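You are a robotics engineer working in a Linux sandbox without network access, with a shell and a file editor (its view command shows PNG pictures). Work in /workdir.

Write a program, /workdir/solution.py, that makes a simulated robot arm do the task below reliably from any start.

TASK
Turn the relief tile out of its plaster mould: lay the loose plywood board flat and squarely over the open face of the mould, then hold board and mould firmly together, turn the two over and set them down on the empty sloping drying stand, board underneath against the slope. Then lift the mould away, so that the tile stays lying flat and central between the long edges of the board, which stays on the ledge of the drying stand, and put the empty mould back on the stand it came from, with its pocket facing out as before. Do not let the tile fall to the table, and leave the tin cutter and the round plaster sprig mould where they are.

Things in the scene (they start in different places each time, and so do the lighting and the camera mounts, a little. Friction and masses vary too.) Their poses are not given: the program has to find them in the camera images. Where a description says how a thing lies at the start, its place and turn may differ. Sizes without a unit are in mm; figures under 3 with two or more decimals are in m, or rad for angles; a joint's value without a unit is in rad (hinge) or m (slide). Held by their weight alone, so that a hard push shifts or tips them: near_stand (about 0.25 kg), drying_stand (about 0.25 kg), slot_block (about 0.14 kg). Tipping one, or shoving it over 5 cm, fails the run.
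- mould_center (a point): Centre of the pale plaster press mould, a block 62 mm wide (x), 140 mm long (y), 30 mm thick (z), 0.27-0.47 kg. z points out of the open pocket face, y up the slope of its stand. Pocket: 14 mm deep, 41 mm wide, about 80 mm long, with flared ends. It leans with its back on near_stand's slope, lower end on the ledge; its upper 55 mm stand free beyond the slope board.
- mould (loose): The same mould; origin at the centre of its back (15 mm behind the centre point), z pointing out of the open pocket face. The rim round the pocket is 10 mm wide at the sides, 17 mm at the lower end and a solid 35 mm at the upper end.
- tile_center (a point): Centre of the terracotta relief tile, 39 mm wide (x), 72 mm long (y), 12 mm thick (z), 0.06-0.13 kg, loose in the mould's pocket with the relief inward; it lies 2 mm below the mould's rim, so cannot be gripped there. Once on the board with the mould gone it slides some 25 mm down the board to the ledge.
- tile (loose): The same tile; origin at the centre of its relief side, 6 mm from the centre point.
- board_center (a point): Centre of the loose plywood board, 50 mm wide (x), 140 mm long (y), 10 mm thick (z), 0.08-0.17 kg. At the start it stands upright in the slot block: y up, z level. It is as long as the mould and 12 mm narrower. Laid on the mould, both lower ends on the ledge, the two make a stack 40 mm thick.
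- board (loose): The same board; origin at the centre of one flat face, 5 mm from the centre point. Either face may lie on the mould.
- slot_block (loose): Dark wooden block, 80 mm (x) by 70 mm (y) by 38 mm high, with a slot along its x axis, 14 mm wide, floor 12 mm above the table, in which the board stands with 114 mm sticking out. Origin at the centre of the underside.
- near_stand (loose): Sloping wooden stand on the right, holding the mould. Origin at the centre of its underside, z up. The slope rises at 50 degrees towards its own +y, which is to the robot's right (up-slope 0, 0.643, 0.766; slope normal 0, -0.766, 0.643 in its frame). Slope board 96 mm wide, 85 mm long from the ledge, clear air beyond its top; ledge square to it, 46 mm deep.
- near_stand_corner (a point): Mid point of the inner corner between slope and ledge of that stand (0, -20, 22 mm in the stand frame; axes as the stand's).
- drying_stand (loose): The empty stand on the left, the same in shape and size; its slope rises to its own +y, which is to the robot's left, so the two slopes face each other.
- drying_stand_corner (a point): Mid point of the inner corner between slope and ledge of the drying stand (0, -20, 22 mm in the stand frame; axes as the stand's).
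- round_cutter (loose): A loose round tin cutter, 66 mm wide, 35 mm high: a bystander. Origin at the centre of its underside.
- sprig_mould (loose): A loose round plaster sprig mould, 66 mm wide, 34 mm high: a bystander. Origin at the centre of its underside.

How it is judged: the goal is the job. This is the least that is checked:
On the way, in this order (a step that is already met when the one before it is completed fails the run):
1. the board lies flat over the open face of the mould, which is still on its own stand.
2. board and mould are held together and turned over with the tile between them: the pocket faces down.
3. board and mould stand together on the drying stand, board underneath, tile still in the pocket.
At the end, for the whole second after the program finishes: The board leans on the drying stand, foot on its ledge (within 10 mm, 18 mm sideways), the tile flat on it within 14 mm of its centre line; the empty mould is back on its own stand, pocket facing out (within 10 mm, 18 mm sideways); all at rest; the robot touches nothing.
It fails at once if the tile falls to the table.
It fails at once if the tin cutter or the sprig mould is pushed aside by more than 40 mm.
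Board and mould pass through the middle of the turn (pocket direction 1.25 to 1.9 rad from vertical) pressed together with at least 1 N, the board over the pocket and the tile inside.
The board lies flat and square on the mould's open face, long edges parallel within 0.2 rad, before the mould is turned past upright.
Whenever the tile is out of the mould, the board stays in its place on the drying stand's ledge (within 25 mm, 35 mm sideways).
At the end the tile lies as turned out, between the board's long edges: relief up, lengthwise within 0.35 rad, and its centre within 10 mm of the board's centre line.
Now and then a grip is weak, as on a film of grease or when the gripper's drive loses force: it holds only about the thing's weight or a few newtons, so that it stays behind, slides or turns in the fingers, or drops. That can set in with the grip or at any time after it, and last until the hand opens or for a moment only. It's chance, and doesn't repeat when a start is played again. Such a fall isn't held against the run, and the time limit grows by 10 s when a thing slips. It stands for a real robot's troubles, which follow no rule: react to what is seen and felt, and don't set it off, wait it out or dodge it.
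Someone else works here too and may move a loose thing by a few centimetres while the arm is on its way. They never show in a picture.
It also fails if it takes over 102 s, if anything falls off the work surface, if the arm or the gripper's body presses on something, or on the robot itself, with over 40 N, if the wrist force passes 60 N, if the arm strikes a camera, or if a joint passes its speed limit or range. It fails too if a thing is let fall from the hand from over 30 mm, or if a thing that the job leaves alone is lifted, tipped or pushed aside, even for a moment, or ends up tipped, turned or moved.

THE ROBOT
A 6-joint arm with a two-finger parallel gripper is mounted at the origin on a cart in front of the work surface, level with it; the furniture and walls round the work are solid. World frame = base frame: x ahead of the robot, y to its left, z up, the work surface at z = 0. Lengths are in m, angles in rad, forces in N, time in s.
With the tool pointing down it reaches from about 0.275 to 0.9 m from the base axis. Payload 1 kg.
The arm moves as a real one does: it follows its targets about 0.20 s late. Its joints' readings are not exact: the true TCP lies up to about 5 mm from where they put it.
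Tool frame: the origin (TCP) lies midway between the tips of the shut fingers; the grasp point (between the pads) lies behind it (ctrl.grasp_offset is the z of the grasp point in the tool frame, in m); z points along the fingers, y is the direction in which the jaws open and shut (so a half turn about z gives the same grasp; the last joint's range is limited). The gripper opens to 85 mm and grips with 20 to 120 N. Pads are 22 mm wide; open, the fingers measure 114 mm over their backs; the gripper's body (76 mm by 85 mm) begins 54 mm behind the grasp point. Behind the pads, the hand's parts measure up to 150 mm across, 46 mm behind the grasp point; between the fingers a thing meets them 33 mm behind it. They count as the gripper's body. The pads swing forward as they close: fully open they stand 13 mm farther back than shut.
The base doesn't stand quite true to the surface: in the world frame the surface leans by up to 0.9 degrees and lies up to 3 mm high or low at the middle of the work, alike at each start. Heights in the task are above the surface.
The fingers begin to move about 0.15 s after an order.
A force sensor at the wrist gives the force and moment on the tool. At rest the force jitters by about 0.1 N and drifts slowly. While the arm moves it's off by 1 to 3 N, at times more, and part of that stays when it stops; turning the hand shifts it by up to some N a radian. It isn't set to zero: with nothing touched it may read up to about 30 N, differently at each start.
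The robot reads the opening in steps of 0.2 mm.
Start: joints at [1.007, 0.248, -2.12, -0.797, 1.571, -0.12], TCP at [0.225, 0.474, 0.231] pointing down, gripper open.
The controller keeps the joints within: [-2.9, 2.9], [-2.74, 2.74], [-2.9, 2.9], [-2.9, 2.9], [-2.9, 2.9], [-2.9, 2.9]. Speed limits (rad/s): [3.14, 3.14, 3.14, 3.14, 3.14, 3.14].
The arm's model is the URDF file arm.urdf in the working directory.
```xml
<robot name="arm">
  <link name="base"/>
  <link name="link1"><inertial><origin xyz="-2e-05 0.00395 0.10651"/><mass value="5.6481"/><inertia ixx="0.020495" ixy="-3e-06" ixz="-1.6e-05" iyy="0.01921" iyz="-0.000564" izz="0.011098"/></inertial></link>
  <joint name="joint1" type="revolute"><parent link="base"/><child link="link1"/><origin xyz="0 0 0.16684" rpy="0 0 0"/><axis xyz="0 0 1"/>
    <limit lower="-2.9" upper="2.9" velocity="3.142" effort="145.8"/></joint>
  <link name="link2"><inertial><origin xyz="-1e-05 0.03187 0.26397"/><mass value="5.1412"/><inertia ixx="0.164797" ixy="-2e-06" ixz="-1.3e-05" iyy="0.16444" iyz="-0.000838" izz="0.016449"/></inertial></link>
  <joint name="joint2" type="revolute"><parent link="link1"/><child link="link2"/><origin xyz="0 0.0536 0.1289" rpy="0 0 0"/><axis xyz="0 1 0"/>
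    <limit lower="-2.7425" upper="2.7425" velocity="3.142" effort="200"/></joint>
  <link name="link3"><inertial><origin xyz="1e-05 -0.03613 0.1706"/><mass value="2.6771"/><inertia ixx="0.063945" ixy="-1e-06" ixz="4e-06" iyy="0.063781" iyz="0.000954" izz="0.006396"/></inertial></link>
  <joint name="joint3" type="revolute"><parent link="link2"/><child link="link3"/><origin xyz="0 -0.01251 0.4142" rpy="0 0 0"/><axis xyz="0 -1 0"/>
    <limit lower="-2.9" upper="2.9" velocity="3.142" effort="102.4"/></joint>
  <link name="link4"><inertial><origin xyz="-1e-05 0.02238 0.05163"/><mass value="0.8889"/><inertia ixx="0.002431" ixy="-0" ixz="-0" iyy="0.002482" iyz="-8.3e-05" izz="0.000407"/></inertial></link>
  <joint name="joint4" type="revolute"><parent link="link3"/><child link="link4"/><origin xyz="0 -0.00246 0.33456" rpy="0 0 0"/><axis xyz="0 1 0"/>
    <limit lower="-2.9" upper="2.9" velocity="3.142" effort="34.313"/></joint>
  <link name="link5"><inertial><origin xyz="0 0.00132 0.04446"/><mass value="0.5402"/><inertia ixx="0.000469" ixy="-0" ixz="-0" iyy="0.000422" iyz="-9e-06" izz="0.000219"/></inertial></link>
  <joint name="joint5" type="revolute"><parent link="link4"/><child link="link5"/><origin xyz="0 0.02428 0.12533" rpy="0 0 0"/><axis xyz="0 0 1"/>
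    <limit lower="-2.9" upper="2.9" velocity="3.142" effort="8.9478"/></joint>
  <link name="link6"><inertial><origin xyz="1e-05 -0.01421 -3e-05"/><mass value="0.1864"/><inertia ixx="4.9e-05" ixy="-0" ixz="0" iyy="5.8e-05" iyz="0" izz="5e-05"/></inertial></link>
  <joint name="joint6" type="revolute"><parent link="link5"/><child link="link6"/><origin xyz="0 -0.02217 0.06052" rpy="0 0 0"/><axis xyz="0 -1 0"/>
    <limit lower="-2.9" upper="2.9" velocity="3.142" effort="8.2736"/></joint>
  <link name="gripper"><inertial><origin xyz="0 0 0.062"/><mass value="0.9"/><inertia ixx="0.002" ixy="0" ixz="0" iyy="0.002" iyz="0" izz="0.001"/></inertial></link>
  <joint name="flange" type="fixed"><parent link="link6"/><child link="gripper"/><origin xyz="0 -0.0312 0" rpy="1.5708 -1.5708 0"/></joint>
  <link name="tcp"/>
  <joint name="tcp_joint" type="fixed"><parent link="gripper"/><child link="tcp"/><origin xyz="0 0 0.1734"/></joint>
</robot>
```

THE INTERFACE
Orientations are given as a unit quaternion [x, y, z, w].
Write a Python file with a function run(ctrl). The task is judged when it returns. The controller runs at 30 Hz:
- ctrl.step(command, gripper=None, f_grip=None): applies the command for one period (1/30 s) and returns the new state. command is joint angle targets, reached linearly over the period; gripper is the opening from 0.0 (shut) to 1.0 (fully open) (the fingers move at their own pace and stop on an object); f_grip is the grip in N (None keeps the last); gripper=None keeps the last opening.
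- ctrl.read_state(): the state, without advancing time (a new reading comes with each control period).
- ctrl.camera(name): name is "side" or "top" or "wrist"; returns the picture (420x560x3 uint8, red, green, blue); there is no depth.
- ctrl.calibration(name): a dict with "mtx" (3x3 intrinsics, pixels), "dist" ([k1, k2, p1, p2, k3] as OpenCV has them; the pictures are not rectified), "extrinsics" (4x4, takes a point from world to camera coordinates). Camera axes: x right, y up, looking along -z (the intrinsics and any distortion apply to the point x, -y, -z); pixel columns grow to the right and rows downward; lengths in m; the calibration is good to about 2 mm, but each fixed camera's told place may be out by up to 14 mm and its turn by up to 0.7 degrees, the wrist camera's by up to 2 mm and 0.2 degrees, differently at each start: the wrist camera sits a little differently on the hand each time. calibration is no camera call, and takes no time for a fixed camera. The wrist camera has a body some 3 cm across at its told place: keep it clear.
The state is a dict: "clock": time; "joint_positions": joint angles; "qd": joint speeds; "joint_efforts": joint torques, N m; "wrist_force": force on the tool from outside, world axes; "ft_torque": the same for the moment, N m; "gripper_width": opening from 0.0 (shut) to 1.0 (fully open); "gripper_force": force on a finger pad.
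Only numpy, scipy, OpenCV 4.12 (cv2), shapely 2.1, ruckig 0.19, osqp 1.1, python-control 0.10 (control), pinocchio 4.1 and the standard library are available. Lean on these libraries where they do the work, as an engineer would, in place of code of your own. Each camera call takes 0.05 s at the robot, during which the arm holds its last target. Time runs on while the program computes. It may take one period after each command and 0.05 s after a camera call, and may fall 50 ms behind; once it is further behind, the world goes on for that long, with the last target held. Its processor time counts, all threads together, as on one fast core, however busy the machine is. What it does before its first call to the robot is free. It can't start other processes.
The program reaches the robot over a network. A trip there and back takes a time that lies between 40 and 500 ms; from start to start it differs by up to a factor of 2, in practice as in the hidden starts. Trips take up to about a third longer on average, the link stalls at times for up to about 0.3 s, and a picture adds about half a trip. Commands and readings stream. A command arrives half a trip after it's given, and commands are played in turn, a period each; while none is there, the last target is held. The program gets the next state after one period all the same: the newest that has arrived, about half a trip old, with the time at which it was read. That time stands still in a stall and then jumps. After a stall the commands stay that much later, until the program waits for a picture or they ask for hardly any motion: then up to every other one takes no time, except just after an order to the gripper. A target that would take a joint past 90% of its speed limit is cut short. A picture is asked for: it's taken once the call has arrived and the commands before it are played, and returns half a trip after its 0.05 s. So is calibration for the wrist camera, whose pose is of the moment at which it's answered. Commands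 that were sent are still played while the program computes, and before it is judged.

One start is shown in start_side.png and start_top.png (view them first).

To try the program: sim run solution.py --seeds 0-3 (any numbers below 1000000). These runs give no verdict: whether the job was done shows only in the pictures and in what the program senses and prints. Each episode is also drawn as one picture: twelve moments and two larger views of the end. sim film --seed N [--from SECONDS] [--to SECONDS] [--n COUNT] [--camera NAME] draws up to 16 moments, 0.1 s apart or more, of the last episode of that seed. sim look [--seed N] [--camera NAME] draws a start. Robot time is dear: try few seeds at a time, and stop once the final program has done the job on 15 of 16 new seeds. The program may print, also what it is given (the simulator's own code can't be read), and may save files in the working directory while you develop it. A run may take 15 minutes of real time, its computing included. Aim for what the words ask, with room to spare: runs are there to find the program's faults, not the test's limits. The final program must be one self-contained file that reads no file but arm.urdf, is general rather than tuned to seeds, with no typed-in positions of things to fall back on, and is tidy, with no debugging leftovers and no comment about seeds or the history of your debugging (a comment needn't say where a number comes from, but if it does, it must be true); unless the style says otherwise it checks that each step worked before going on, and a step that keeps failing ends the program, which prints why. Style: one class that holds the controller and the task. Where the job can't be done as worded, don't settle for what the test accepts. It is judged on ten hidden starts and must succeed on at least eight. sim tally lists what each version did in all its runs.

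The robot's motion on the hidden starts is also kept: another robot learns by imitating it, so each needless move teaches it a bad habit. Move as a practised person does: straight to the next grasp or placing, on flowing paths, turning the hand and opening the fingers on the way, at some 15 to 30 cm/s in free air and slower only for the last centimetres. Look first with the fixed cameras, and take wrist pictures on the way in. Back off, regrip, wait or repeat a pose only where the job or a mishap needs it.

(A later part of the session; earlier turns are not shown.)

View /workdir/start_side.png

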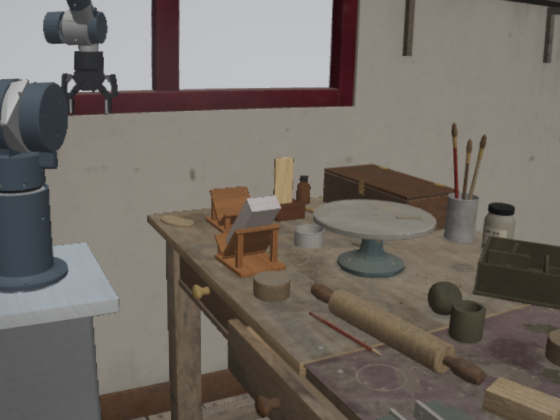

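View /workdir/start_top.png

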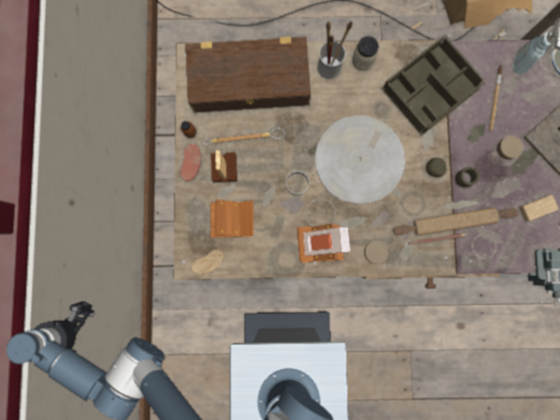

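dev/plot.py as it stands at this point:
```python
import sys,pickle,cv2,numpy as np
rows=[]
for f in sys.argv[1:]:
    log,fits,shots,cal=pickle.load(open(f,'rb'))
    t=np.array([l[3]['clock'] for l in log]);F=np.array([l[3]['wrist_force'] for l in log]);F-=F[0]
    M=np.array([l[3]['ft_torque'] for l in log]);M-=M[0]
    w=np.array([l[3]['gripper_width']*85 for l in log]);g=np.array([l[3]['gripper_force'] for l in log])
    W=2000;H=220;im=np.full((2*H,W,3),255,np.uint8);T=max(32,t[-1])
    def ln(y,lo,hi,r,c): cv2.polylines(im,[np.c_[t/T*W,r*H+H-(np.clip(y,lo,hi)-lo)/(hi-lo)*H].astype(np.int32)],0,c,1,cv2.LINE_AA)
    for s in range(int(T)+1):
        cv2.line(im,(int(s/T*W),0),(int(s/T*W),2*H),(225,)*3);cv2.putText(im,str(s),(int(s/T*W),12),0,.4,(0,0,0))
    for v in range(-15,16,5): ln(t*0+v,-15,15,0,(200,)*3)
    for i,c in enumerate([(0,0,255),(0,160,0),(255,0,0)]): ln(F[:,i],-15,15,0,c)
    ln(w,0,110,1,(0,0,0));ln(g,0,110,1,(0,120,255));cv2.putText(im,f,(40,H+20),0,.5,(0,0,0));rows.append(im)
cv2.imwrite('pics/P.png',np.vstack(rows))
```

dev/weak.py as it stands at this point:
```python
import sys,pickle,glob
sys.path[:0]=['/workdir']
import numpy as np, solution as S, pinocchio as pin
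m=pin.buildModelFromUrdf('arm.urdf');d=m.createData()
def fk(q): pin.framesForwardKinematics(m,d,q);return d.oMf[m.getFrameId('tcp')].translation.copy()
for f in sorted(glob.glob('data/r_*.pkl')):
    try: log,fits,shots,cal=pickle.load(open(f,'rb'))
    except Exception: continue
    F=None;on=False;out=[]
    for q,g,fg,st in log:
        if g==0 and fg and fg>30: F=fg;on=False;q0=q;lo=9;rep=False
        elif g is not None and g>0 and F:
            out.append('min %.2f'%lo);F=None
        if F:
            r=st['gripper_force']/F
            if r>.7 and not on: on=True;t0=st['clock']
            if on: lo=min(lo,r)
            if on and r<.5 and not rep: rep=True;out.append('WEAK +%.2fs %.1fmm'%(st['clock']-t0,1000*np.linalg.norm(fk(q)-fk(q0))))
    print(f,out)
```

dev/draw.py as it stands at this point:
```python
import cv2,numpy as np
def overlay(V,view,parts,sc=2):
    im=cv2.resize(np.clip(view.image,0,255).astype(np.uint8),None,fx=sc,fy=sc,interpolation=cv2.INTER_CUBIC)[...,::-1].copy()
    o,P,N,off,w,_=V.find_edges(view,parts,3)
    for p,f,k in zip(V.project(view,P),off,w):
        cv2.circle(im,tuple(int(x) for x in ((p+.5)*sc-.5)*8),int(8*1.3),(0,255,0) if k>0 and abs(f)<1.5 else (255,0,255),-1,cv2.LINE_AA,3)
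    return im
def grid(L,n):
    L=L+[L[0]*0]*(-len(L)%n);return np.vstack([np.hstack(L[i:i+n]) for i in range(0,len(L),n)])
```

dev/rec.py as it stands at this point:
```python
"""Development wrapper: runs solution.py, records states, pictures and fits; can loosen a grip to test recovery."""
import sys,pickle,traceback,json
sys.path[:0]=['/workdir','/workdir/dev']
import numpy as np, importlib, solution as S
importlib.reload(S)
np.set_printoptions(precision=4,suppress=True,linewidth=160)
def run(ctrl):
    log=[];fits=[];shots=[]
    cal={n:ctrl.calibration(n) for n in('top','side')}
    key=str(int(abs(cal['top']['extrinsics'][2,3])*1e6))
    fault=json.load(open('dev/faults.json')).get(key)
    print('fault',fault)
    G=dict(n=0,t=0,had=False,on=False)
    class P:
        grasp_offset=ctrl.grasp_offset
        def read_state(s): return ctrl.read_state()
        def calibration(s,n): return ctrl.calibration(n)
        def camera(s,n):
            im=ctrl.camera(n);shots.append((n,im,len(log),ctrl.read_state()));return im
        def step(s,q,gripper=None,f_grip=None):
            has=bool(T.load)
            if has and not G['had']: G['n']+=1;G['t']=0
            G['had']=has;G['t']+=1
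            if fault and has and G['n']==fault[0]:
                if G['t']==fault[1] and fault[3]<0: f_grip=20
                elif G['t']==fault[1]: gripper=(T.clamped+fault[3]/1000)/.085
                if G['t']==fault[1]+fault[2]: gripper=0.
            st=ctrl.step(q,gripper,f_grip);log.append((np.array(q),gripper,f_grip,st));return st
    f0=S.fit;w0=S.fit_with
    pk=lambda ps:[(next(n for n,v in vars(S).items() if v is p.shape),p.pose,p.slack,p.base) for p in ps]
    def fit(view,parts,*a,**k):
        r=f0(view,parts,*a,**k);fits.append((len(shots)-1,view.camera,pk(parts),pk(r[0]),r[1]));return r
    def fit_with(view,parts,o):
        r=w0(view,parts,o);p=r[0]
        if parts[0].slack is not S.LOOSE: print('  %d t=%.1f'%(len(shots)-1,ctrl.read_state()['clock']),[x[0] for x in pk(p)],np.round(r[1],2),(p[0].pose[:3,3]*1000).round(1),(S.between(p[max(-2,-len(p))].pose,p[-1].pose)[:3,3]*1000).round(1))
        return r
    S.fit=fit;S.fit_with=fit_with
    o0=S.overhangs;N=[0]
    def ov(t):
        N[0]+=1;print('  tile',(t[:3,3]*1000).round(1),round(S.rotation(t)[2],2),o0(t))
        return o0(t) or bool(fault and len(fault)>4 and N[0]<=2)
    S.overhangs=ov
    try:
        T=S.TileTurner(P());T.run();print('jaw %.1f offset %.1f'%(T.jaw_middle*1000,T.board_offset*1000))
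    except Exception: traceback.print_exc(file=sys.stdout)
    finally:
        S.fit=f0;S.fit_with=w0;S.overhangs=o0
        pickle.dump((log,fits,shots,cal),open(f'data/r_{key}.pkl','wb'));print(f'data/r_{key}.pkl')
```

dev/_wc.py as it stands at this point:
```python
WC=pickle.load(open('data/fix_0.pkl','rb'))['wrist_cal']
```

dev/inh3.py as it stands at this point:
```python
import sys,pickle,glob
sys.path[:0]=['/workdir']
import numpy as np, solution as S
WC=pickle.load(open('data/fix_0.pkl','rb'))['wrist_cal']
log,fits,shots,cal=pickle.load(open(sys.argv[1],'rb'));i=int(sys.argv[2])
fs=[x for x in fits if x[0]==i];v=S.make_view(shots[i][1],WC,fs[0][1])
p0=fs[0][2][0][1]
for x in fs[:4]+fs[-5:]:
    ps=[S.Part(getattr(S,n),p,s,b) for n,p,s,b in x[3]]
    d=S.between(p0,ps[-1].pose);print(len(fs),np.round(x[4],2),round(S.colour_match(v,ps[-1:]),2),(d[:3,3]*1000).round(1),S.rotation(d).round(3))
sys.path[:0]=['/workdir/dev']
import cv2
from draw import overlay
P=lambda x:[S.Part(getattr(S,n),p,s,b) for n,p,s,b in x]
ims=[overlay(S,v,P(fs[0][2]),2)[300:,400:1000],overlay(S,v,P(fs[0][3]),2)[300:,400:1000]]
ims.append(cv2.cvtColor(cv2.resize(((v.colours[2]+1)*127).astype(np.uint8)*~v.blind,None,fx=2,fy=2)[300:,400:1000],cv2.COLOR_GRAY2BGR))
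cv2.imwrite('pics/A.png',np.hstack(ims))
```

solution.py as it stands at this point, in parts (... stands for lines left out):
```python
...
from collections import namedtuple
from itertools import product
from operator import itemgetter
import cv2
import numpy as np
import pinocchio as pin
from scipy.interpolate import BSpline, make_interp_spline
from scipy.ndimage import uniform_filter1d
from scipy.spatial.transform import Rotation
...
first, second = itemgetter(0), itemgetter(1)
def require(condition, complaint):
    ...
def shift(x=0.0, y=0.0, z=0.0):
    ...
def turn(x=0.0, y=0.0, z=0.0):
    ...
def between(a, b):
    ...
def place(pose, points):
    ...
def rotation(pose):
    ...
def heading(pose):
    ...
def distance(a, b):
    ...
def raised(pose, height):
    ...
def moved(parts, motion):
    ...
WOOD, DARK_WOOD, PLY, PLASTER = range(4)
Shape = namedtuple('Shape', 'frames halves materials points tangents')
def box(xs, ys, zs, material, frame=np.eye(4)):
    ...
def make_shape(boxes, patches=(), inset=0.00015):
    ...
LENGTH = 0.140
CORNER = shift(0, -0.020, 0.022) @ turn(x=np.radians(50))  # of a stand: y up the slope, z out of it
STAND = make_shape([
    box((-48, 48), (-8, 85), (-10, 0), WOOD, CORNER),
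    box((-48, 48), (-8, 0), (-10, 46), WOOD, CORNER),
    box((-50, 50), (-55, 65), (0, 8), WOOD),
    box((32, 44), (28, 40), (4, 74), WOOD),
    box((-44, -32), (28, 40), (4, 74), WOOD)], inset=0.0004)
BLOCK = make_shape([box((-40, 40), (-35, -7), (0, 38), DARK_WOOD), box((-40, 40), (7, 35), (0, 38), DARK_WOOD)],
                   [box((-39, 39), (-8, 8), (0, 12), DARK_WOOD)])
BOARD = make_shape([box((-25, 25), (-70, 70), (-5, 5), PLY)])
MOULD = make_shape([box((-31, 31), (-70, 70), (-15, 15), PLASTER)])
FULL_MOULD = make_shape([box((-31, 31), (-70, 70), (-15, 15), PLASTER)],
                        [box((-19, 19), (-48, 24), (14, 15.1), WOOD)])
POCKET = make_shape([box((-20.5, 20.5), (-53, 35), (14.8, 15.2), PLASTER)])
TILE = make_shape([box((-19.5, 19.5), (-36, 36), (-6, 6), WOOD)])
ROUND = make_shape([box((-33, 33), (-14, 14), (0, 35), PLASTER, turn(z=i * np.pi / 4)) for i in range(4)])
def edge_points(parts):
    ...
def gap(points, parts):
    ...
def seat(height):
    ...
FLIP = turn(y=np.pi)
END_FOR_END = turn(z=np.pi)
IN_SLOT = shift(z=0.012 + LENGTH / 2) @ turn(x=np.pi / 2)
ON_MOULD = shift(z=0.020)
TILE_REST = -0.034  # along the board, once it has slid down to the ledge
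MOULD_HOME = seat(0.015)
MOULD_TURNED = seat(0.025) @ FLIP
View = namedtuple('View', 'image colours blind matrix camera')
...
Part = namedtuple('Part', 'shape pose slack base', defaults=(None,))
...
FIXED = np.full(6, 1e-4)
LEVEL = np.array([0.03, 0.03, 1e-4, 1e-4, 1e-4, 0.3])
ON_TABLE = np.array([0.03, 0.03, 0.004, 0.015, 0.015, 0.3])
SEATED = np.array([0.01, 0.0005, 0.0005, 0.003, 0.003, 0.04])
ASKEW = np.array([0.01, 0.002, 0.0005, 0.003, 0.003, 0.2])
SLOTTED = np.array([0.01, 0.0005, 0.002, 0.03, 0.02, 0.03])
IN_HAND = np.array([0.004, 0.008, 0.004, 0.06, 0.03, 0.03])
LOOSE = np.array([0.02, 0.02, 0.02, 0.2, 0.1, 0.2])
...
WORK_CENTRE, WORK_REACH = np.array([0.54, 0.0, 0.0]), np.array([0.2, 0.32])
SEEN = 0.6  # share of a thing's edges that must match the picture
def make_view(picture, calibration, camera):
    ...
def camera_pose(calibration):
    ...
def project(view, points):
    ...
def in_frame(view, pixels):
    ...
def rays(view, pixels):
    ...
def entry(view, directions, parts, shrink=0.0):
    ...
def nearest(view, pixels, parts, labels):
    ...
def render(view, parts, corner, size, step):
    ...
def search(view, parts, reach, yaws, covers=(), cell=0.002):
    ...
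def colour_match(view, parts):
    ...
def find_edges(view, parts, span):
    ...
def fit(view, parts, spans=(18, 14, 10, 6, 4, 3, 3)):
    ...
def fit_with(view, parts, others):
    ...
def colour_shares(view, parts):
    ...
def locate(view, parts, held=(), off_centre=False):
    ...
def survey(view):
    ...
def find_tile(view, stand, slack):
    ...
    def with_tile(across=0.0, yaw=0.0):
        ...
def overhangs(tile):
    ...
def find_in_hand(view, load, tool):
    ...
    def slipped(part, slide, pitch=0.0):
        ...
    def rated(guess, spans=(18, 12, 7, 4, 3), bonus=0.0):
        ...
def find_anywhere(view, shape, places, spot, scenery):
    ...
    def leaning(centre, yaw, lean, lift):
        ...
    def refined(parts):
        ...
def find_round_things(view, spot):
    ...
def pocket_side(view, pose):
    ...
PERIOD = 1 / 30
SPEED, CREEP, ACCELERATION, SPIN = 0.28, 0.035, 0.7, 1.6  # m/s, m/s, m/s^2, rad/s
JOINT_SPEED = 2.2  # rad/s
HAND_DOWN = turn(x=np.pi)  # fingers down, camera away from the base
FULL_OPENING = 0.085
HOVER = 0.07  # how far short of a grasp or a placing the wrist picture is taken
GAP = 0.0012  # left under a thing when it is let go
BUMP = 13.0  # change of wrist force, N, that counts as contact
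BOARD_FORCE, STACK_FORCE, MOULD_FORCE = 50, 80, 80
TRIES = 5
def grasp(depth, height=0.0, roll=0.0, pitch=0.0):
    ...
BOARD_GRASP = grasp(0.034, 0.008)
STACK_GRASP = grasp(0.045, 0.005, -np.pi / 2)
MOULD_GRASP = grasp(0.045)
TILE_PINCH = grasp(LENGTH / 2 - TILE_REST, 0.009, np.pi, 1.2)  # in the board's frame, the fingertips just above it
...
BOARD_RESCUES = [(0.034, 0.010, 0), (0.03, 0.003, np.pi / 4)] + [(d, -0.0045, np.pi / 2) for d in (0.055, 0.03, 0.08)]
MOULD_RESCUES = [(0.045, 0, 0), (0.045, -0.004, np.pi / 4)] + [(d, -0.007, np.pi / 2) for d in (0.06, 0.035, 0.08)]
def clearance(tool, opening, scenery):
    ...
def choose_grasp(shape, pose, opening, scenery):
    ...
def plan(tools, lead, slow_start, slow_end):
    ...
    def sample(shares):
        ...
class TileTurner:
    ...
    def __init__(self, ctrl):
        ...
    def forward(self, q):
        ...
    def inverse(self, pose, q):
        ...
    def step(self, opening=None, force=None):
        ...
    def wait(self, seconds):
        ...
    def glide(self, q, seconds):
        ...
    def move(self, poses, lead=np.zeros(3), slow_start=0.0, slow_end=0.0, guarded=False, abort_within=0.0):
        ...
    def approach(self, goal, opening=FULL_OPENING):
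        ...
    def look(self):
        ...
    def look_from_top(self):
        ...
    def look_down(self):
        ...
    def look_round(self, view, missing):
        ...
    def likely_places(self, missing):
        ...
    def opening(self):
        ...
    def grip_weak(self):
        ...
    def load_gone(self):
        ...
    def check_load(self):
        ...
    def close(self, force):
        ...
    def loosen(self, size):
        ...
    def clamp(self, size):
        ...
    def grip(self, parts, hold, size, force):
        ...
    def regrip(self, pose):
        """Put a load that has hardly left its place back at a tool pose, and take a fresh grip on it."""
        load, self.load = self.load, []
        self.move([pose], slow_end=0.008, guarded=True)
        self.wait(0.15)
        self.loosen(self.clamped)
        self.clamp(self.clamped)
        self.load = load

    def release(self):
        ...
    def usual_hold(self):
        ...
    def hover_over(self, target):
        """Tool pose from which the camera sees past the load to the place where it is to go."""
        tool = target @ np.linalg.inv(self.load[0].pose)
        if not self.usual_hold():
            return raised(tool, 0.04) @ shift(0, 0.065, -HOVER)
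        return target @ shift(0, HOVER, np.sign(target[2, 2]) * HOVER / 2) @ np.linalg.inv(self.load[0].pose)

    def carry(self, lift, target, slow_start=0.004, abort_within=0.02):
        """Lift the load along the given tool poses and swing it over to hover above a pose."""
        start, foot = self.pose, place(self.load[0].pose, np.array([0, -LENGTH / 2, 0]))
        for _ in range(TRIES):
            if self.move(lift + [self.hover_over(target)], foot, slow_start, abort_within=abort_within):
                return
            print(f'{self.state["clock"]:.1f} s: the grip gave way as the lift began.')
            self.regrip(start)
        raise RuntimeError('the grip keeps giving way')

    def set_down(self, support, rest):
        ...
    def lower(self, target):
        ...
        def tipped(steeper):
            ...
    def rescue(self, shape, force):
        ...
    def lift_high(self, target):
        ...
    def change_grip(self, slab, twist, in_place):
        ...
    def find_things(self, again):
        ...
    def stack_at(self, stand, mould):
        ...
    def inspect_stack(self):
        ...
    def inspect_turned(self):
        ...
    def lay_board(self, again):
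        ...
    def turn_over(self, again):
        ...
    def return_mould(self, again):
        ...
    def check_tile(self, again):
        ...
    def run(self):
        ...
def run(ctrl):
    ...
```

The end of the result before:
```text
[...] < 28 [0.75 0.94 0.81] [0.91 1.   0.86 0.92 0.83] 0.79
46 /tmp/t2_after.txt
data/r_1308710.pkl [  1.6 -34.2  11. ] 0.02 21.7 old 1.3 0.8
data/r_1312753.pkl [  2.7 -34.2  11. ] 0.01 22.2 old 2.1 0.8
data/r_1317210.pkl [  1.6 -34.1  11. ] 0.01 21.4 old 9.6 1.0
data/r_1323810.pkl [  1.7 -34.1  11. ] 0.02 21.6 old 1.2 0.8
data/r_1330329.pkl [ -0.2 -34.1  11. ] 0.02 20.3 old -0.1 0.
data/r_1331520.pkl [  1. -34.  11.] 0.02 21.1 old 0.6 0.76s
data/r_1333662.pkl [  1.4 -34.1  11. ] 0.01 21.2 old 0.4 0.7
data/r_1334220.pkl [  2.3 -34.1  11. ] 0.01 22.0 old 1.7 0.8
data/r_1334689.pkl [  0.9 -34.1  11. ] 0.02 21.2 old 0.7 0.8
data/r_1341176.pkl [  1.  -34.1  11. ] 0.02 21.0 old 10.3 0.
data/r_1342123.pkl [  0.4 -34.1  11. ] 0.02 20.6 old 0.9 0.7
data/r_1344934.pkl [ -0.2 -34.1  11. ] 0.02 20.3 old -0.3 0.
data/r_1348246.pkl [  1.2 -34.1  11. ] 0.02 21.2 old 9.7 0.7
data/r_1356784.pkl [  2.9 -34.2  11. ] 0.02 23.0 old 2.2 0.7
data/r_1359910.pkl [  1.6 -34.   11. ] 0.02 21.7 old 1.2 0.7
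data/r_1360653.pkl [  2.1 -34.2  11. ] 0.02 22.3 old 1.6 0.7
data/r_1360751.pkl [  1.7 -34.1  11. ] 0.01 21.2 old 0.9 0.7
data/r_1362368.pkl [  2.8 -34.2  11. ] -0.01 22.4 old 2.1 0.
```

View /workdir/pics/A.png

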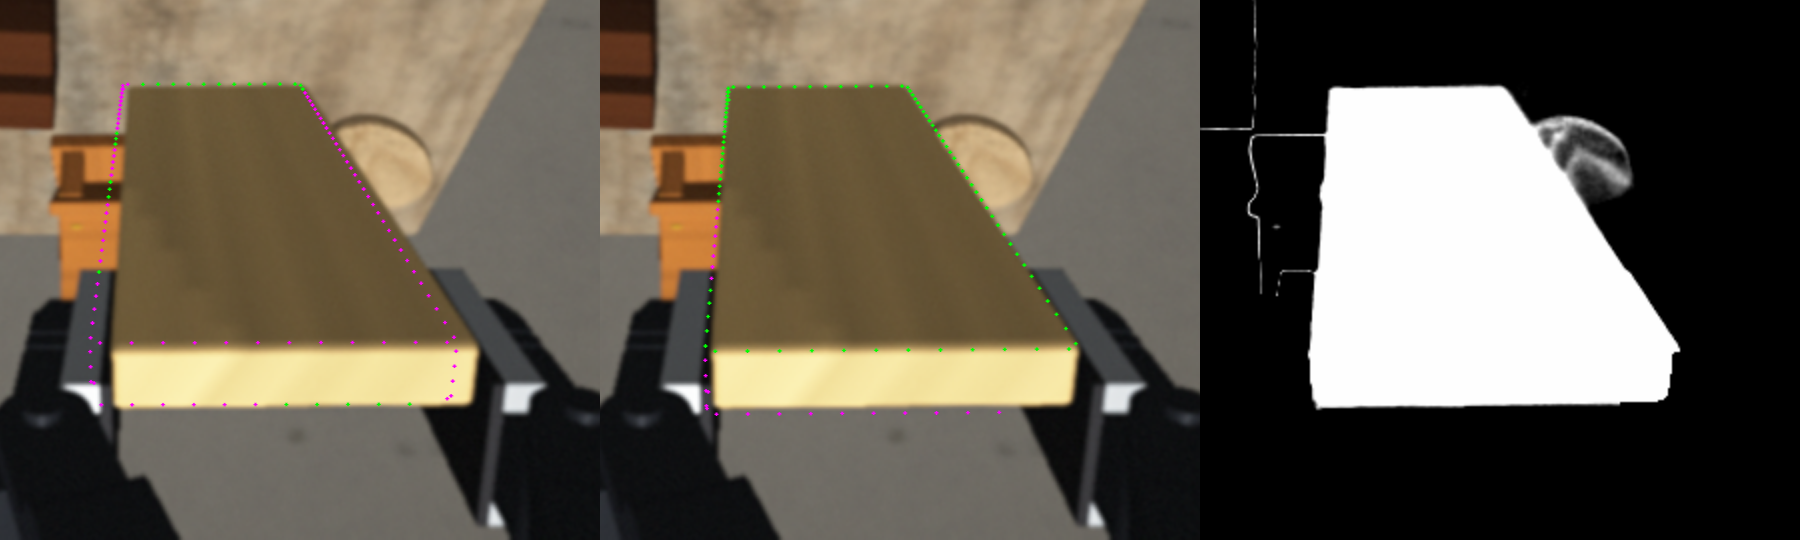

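```bash
cd /workdir && python - <<'E'
import re,numpy as np
rows=[list(map(float,re.findall(r'[\d.]+',l))) for l in open('/tmp/t2_after.txt')]
print(set(map(len,rows)),np.array(rows).min(0))
r=open('/workdir/dev/rec.py').read()
r=r.replace("if G['t']==fault[1] and fault[3]<0: f_grip=20\n                elif","if")
open('/workdir/dev/rec.py','w').write(r)
E
echo '{"1341176":[3,1,200,1.5],"1317210":[2,1,200,1.5],"1348246":[1,1,200,1.5]}' > dev/faults.json
sim run dev/rec.py --seeds 101,104,105 2>&1 | tail -70; python dev/plot.py data/r_1348246.pkl data/r_1317210.pkl data/r_1341176.pkl; python dev/weak.py | grep -E '1348246|1317210|1341176'
```

View /workdir/pics/P.png

```text
{10} [0.   0.66 0.88 0.69 0.84 0.64 0.79 0.74 0.49 0.78]
seed 101: ran (31.2 s, 0.92 s of it while the program computed)
  peaks (forces smoothed over 0.04 s; joint_speed as a share of its limit): {'wrist_N': 7.22, 'joint_speed': 0.51}
  printed:
    fault [1, 1, 200, 1.5]
      1 t=4.2 ['BLOCK', 'BOARD'] [0.98 0.92] [630.8 131.5   1. ] [ 2.9 -0.4 82.1]
    6.1 s: the grip gave way as the lift began.
      2 t=11.4 ['STAND', 'FULL_MOULD', 'BOARD'] [0.94 1.   1.  ] [ 451.1 -127.8    1.9] [-4.3 69.5 56.9]
      3 t=14.9 ['STAND', 'MOULD', 'BOARD'] [0.93 0.97 1.  ] [ 452.4 -129.9    1.1] [ 0.   0.1 19.9]
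      4 t=19.1 ['STAND', 'MOULD', 'BOARD'] [0.95 0.92 1.  ] [483.9  71.6   3.2] [-0.7  1.1 19.7]
      5 t=22.6 ['STAND', 'MOULD'] [0.92 1.  ] [483.7  74.4   1.1] [ 1.8  5.6 91.9]
      6 t=26.6 ['STAND', 'MOULD'] [0.97 1.  ] [ 452.2 -126.8    2.6] [  0.5  34.1 160.4]
      7 t=29.4 ['STAND', 'MOULD'] [0.95 0.98] [ 451.8 -127.7    2.8] [-0.8 13.6 85.2]
      8 t=29.7 ['STAND', 'BOARD', 'TILE'] [0.94 0.96 0.97] [482.2  69.7   1.1] [  1.  -34.1  11. ]
      tile [  1.4 -34.1  11. ] 0.02 False
    Done: the tile lies +1.4 mm and +0.02 rad off the centre line.
    jaw 1.4 offset 0.0
    data/r_1348246.pkl
seed 104: ran (32.47 s, 1.21 s of it while the program computed)
  peaks (forces smoothed over 0.04 s; joint_speed as a share of its limit): {'wrist_N': 7.13, 'joint_speed': 0.51}
  printed:
    fault [2, 1, 200, 1.5]
      1 t=4.3 ['BLOCK', 'BOARD'] [0.95 0.98] [623.4 120.5   0.9] [-1.3 -0.5 82.1]
      2 t=8.9 ['STAND', 'FULL_MOULD', 'BOARD'] [0.93 1.   0.95] [ 445.1 -104.4    2.1] [-3.4 68.2 56.3]
      3 t=12.6 ['STAND', 'MOULD', 'BOARD'] [0.86 0.92 1.  ] [ 445.9 -106.5    1.5] [-0.3  0.1 19.8]
    13.9 s: the grip gave way as the lift began.
      4 t=19.7 ['STAND', 'MOULD', 'BOARD'] [0.96 0.97 1.  ] [462.5 142.3   3.1] [-1.2  1.9 19.6]
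      5 t=23.2 ['STAND', 'MOULD'] [0.92 1.  ] [462.6 144.4   1. ] [ 1.7  5.8 91.8]
      6 t=27.8 ['STAND', 'MOULD'] [0.95 0.82] [ 445.1 -103.6    2.8] [  1.3  34.4 158.4]
      7 t=30.6 ['STAND', 'MOULD'] [0.94 0.99] [ 444.6 -104.4    2.7] [-1.1 13.5 85.3]
      8 t=30.9 ['STAND', 'BOARD', 'TILE'] [0.94 0.95 0.96] [445.1 147.    0.9] [  0.6 -34.1  11. ]
      tile [  1.5 -34.1  11. ] 0.01 False
    Done: the tile lies +1.5 mm and +0.01 rad off the centre line.
    jaw 1.0 offset 0.0
    data/r_1317210.pkl
seed 105: ran (34.03 s, 1.38 s of it while the program computed)
  peaks (forces smoothed over 0.04 s; joint_speed as a share of its limit): {'wrist_N': 9.72, 'joint_speed': 0.51}; upsets: ['drying_stand was moved 29 mm at 5.4 s']
  printed:
    fault [3, 1, 200, 1.5]
      1 t=4.4 ['BLOCK', 'BOARD'] [0.97 0.92] [586.2  96.7   1.9] [-5.8 -0.4 82.1]
    6.3 s: the grip gave way as the lift began.
      2 t=11.1 ['STAND', 'FULL_MOULD', 'BOARD'] [0.92 1.   0.86] [488.4 -39.8   1.6] [ 1.6 69.9 56.8]
      3 t=14.8 ['STAND', 'MOULD', 'BOARD'] [0.93 0.97 0.94] [492.9 -42.3   0.5] [-0.   0.1 20. ]
    16.1 s: the grip gave way as the lift began.
      4 t=21.6 ['STAND', 'MOULD', 'BOARD'] [0.95 0.94 1.  ] [512.4 244.    6. ] [-1.6  2.4 19.1]
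      5 t=25.1 ['STAND', 'MOULD'] [0.93 1.  ] [508.6 246.3   3.2] [ 2.2  5.8 91.7]
      6 t=29.4 ['STAND', 'MOULD'] [0.94 0.99] [488.  -41.1   2. ] [ -3.1  31.5 159.9]
      7 t=32.2 ['STAND', 'MOULD'] [0.94 0.97] [487.8 -42.2   2.4] [-0.6 13.6 85.2]
      8 t=32.5 ['STAND', 'BOARD', 'TILE'] [0.83 0.9  0.96] [520.  261.2   3.2] [  1.5 -34.2  11. ]
      tile [  1.8 -34.1  11. ] 0.02 False
    Done: the tile lies +1.8 mm and +0.02 rad off the centre line.
    jaw 2.9 offset 0.0
    data/r_1341176.pkl
seed 101 drawn, picture: /workdir/pics/film_53_101.png
seed 104 drawn, picture: /workdir/pics/film_53_104.png
seed 105 drawn, picture: /workdir/pics/film_53_105.png
3 run
data/r_1317210.pkl ['min 1.03', 'min 1.01', 'min 1.01', 'min 1.10']
data/r_1341176.pkl ['WEAK +0.27s 6.1mm', 'min 0.03', 'min 1.03', 'min 1.01', 'min 1.00', 'min 1.09']
data/r_1348246.pkl ['min 1.03', 'min 1.03', 'min 1.01', 'min 1.11']
```

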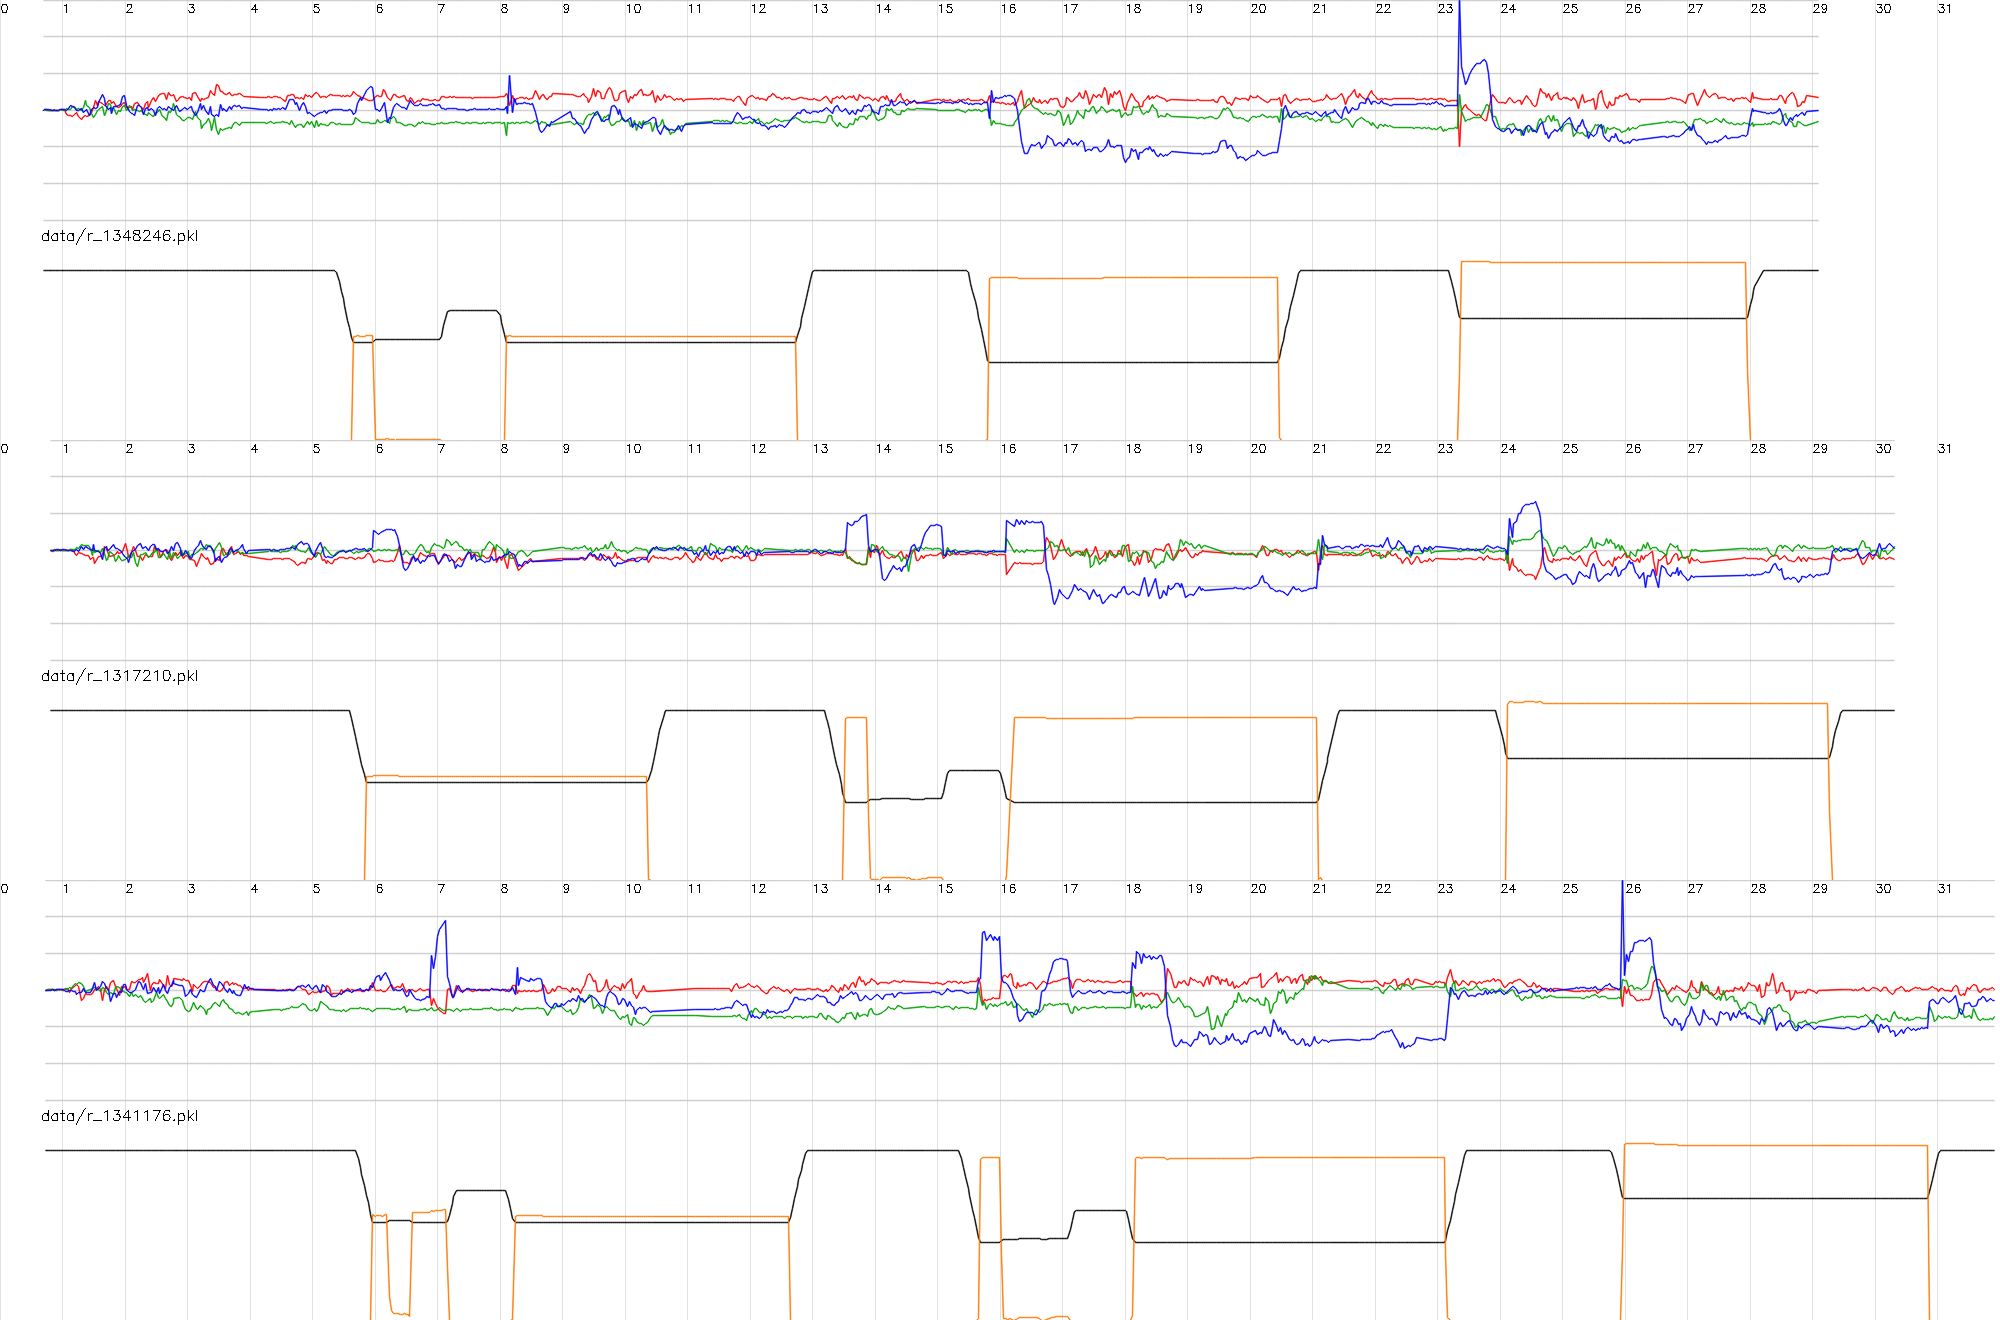

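```bash
cd /workdir && python - <<'E'
t=open('dev/task.py').read()
a='''        """Put a load that has hardly left its place back at a tool pose, and take a fresh grip on it."""
        load, self.load = self.load, []
        self.move([pose], slow_end=0.008, guarded=True)
        self.wait(0.15)
'''
b='''        """Let a load that has hardly left its place settle back, and grip it afresh at a tool pose."""
        load, self.load = self.load, []
        self.step(self.clamped + 0.0015)  # eased pads guide it, and cannot press it down if it has slid
        self.move([pose])
'''
assert a in t
t=t.replace(a,b).replace("abort_within=0.02)","abort_within=0.015)")
open('dev/task.py','w').write(t)
r=open('dev/rec.py').read()
r=r.replace("            st=ctrl.step(q,gripper,f_grip);","""            st=ctrl.step(q,gripper,f_grip)
            if fault and has and fault[0]==0 and G['n']%2 and G['t']>=8: st=dict(st,gripper_force=5.)
            """)
open('dev/rec.py','w').write(r)
E
cat dev/vision.py dev/task.py > solution.py
echo '{"1341176":[0,1,200,1.5],"1317210":[0,1,200,1.5]}' > dev/faults.json
sim run dev/rec.py --seeds 104,105 2>&1 | tail -70; python dev/plot.py data/r_1317210.pkl data/r_1341176.pkl
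```

View /workdir/pics/P.png

```text
seed 104: ran (36.22 s, 1.15 s of it while the program computed)
  peaks (forces smoothed over 0.04 s; joint_speed as a share of its limit): {'wrist_N': 7.25, 'joint_speed': 0.51}
  printed:
    fault [0, 1, 200, 1.5]
      1 t=4.5 ['BLOCK', 'BOARD'] [0.94 0.98] [623.3 120.6   0.9] [-1.2 -0.4 82.1]
    6.5 s: the grip gave way as the lift began.
      2 t=11.3 ['STAND', 'FULL_MOULD', 'BOARD'] [0.94 1.   0.97] [ 444.9 -104.4    1.9] [-2.9 68.9 56.9]
      3 t=15.0 ['STAND', 'MOULD', 'BOARD'] [0.84 0.93 1.  ] [ 445.8 -106.4    1.5] [-0.1  0.1 19.8]
    16.3 s: the grip gave way as the lift began.
      4 t=21.7 ['STAND', 'MOULD', 'BOARD'] [0.95 0.99 1.  ] [462.5 142.7   3.2] [-0.9  1.8 19.6]
      5 t=25.2 ['STAND', 'MOULD'] [0.93 1.  ] [462.3 144.5   1. ] [ 1.7  5.8 91.8]
    26.4 s: the grip gave way as the lift began.
      6 t=31.6 ['STAND', 'MOULD'] [0.97 0.91] [ 446.8 -103.4    2.8] [  2.8  35.4 158.5]
      7 t=34.4 ['STAND', 'MOULD'] [0.95 0.99] [ 446.1 -104.3    2.7] [-0.7 13.5 85.3]
      8 t=34.7 ['STAND', 'BOARD', 'TILE'] [0.97 0.96 0.94] [445.7 147.7   0.9] [ -0.2 -34.1  11. ]
      tile [  0.7 -34.2  11. ] 0.02 False
    Done: the tile lies +0.7 mm and +0.02 rad off the centre line.
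    jaw 0.8 offset 0.0
    data/r_1317210.pkl
seed 105: ran (38.53 s, 1.27 s of it while the program computed)
  peaks (forces smoothed over 0.04 s; joint_speed as a share of its limit): {'wrist_N': 7.75, 'joint_speed': 0.51}; upsets: ['drying_stand was moved 29 mm at 5.2 s']
  printed:
    fault [0, 1, 200, 1.5]
      1 t=4.2 ['BLOCK', 'BOARD'] [0.99 0.92] [586.4  96.6   1.9] [-5.8 -0.4 82.1]
    6.2 s: the grip gave way as the lift began.
      2 t=10.9 ['STAND', 'FULL_MOULD', 'BOARD'] [0.91 1.   0.9 ] [488.5 -39.9   1.5] [ 2.5 69.8 56.3]
      3 t=14.6 ['STAND', 'MOULD', 'BOARD'] [0.95 0.97 0.96] [492.2 -42.    0.3] [ 0.1  0.1 19.9]
    16.0 s: the grip gave way as the lift began.
      4 t=21.2 ['STAND', 'MOULD', 'BOARD'] [0.95 0.92 1.  ] [512.7 244.1   6.3] [-1.4  2.6 19.2]
      5 t=24.8 ['STAND', 'MOULD'] [0.93 1.  ] [508.9 246.6   3.5] [ 3.1  5.7 91.7]
    26.0 s: the grip gave way as the lift began.
      6 t=31.2 ['STAND', 'MOULD'] [0.96 0.91] [488.  -39.9   1.9] [ -1.8  33.8 155.8]
      7 t=33.9 ['STAND', 'MOULD'] [0.95 0.96] [487.7 -41.    2.2] [-0.3 13.7 85.1]
      8 t=34.2 ['STAND', 'BOARD', 'TILE'] [0.82 0.89 0.92] [522.8 262.3   3.4] [ -1.  -34.1  11. ]
      tile [ -6. -34.  11.] 0.06 True
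    33.9 s, check_tile: the tile seems to reach over the edge of the board.
      9 t=37.0 ['STAND', 'BOARD', 'TILE'] [0.75 0.98 1.  ] [508.  244.1   3. ] [ -3.5 -35.7  11. ]
      tile [  5.3 -35.6  11. ] 0.0 False
      tile [  5.3 -35.6  11. ] 0.0 False
    Done: the tile lies +5.3 mm and +0.00 rad off the centre line.
    jaw 3.0 offset 0.0
    data/r_1341176.pkl
seed 104 drawn, picture: /workdir/pics/film_55_104.png
seed 105 drawn, picture: /workdir/pics/film_55_105.png
2 run
```

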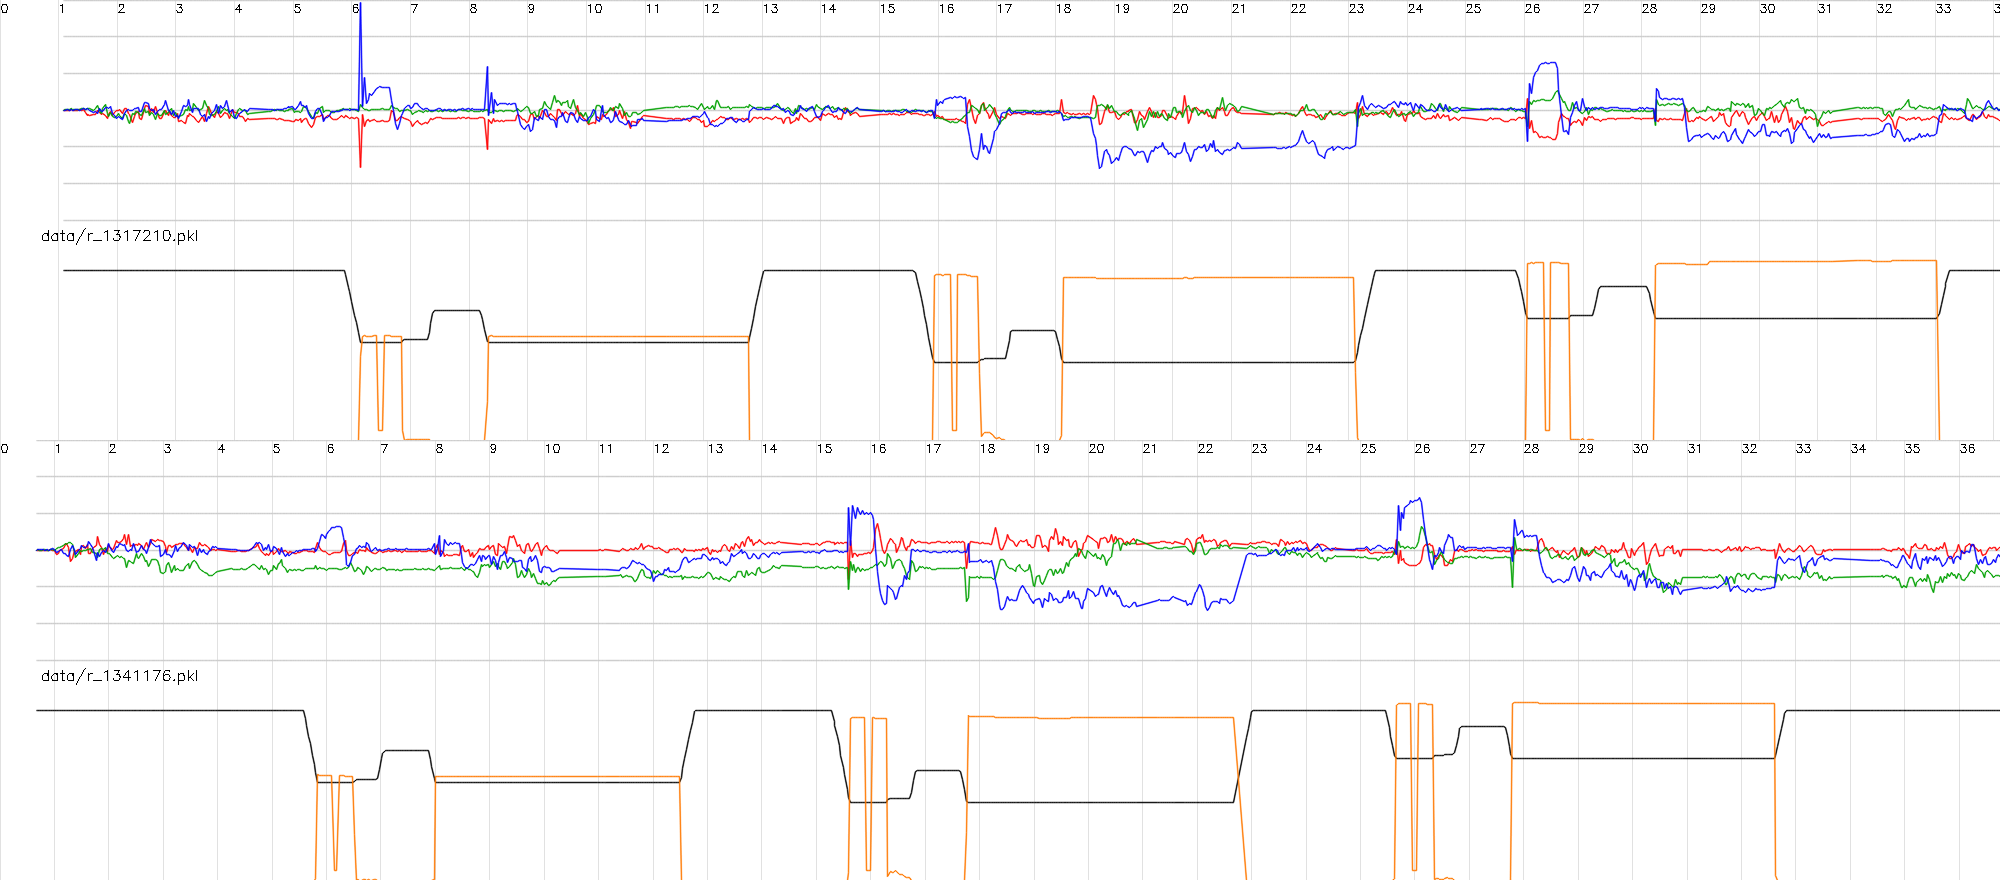

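```bash
cd /workdir && cat > dev/tile2.py <<'E'
import sys,pickle;sys.path[:0]=['/workdir','/workdir/dev']
import numpy as np,cv2,solution as S
from draw import overlay
WC=pickle.load(open('data/fix_0.pkl','rb'))['wrist_cal']
log,fits,shots,cal=pickle.load(open(sys.argv[1],'rb'));cal['wrist']=WC;ims=[]
for i in map(int,sys.argv[2:]):
    fs=[x for x in fits if x[0]==i];v=S.make_view(shots[i][1],cal[shots[i][0]],fs[0][1])
    for x in fs:
        ps=[S.Part(getattr(S,n),p,s,b) for n,p,s,b in x[3]];d=S.between(ps[1].pose,ps[2].pose)
        print(i,np.round(x[4],2),round(S.colour_match(v,ps),3),round(d[0,3]*1000,1),round(S.rotation(d)[2],2))
    c=S.project(v,ps[2].pose[:3,3]).astype(int);h=40 if shots[i][0]=='top' else 130
    for im in (v.image[...,::-1].astype(np.uint8),cv2.cvtColor(((v.colours[2]+1)*127).astype(np.uint8),cv2.COLOR_GRAY2BGR)):
        ims.append(cv2.resize(im[c[1]-h:c[1]+h,c[0]-h:c[0]+h],(480,480),interpolation=cv2.INTER_CUBIC))
cv2.imwrite('pics/A.png',np.hstack(ims))
E
python dev/tile2.py data/r_1341176.pkl 8 9
```

View /workdir/pics/A.png

```text
8 [0.82 0.89 0.92] 0.851 -1.0 0.02
8 [0.85 0.85 0.75] 0.867 -10.4 -0.15
8 [0.84 0.86 0.8 ] 0.868 -9.8 -0.01
8 [0.85 0.87 0.71] 0.866 -8.0 0.16
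8 [0.84 0.88 0.78] 0.867 -6.0 -0.17
8 [0.85 0.86 0.94] 0.87 -6.0 0.06
8 [0.82 0.88 0.85] 0.853 -4.6 0.14
8 [0.83 0.9  0.8 ] 0.808 0.5 -0.19
8 [0.83 0.9  0.93] 0.833 -0.1 0.01
8 [0.83 0.9  0.85] 0.811 1.9 0.22
8 [0.84 0.89 0.75] 0.778 3.2 -0.15
8 [0.83 0.89 0.77] 0.768 3.7 -0.07
8 [0.83 0.89 0.77] 0.794 3.7 0.2
8 [0.84 0.89 0.47] 0.714 10.9 -0.24
8 [0.84 0.89 0.48] 0.741 7.7 0.01
8 [0.87 0.88 0.46] 0.725 9.9 0.14
9 [0.75 0.98 1.  ] 0.894 -3.5 0.0
9 [0.75 0.93 0.22] 0.797 -11.7 -0.24
9 [0.75 0.95 0.15] 0.8 -12.1 -0.0
9 [0.76 0.94 0.15] 0.788 -12.8 0.2
9 [0.75 0.94 0.17] 0.838 -5.5 -0.17
9 [0.75 0.96 0.18] 0.874 -5.6 -0.0
9 [0.75 0.94 0.12] 0.851 -5.6 0.17
9 [0.75 0.95 0.22] 0.786 0.3 -0.18
9 [0.76 0.98 0.14] 0.819 0.1 -0.0
9 [0.75 0.95 0.21] 0.807 0.0 0.18
9 [0.75 0.96 0.21] 0.712 5.6 -0.16
9 [0.75 0.98 0.7 ] 0.734 5.3 0.0
9 [0.75 0.94 0.13] 0.708 6.5 0.21
9 [0.76 0.93 0.08] 0.644 12.4 -0.25
9 [0.77 0.94 0.19] 0.659 11.4 0.0
9 [0.75 0.91 0.17] 0.647 12.1 0.2
```

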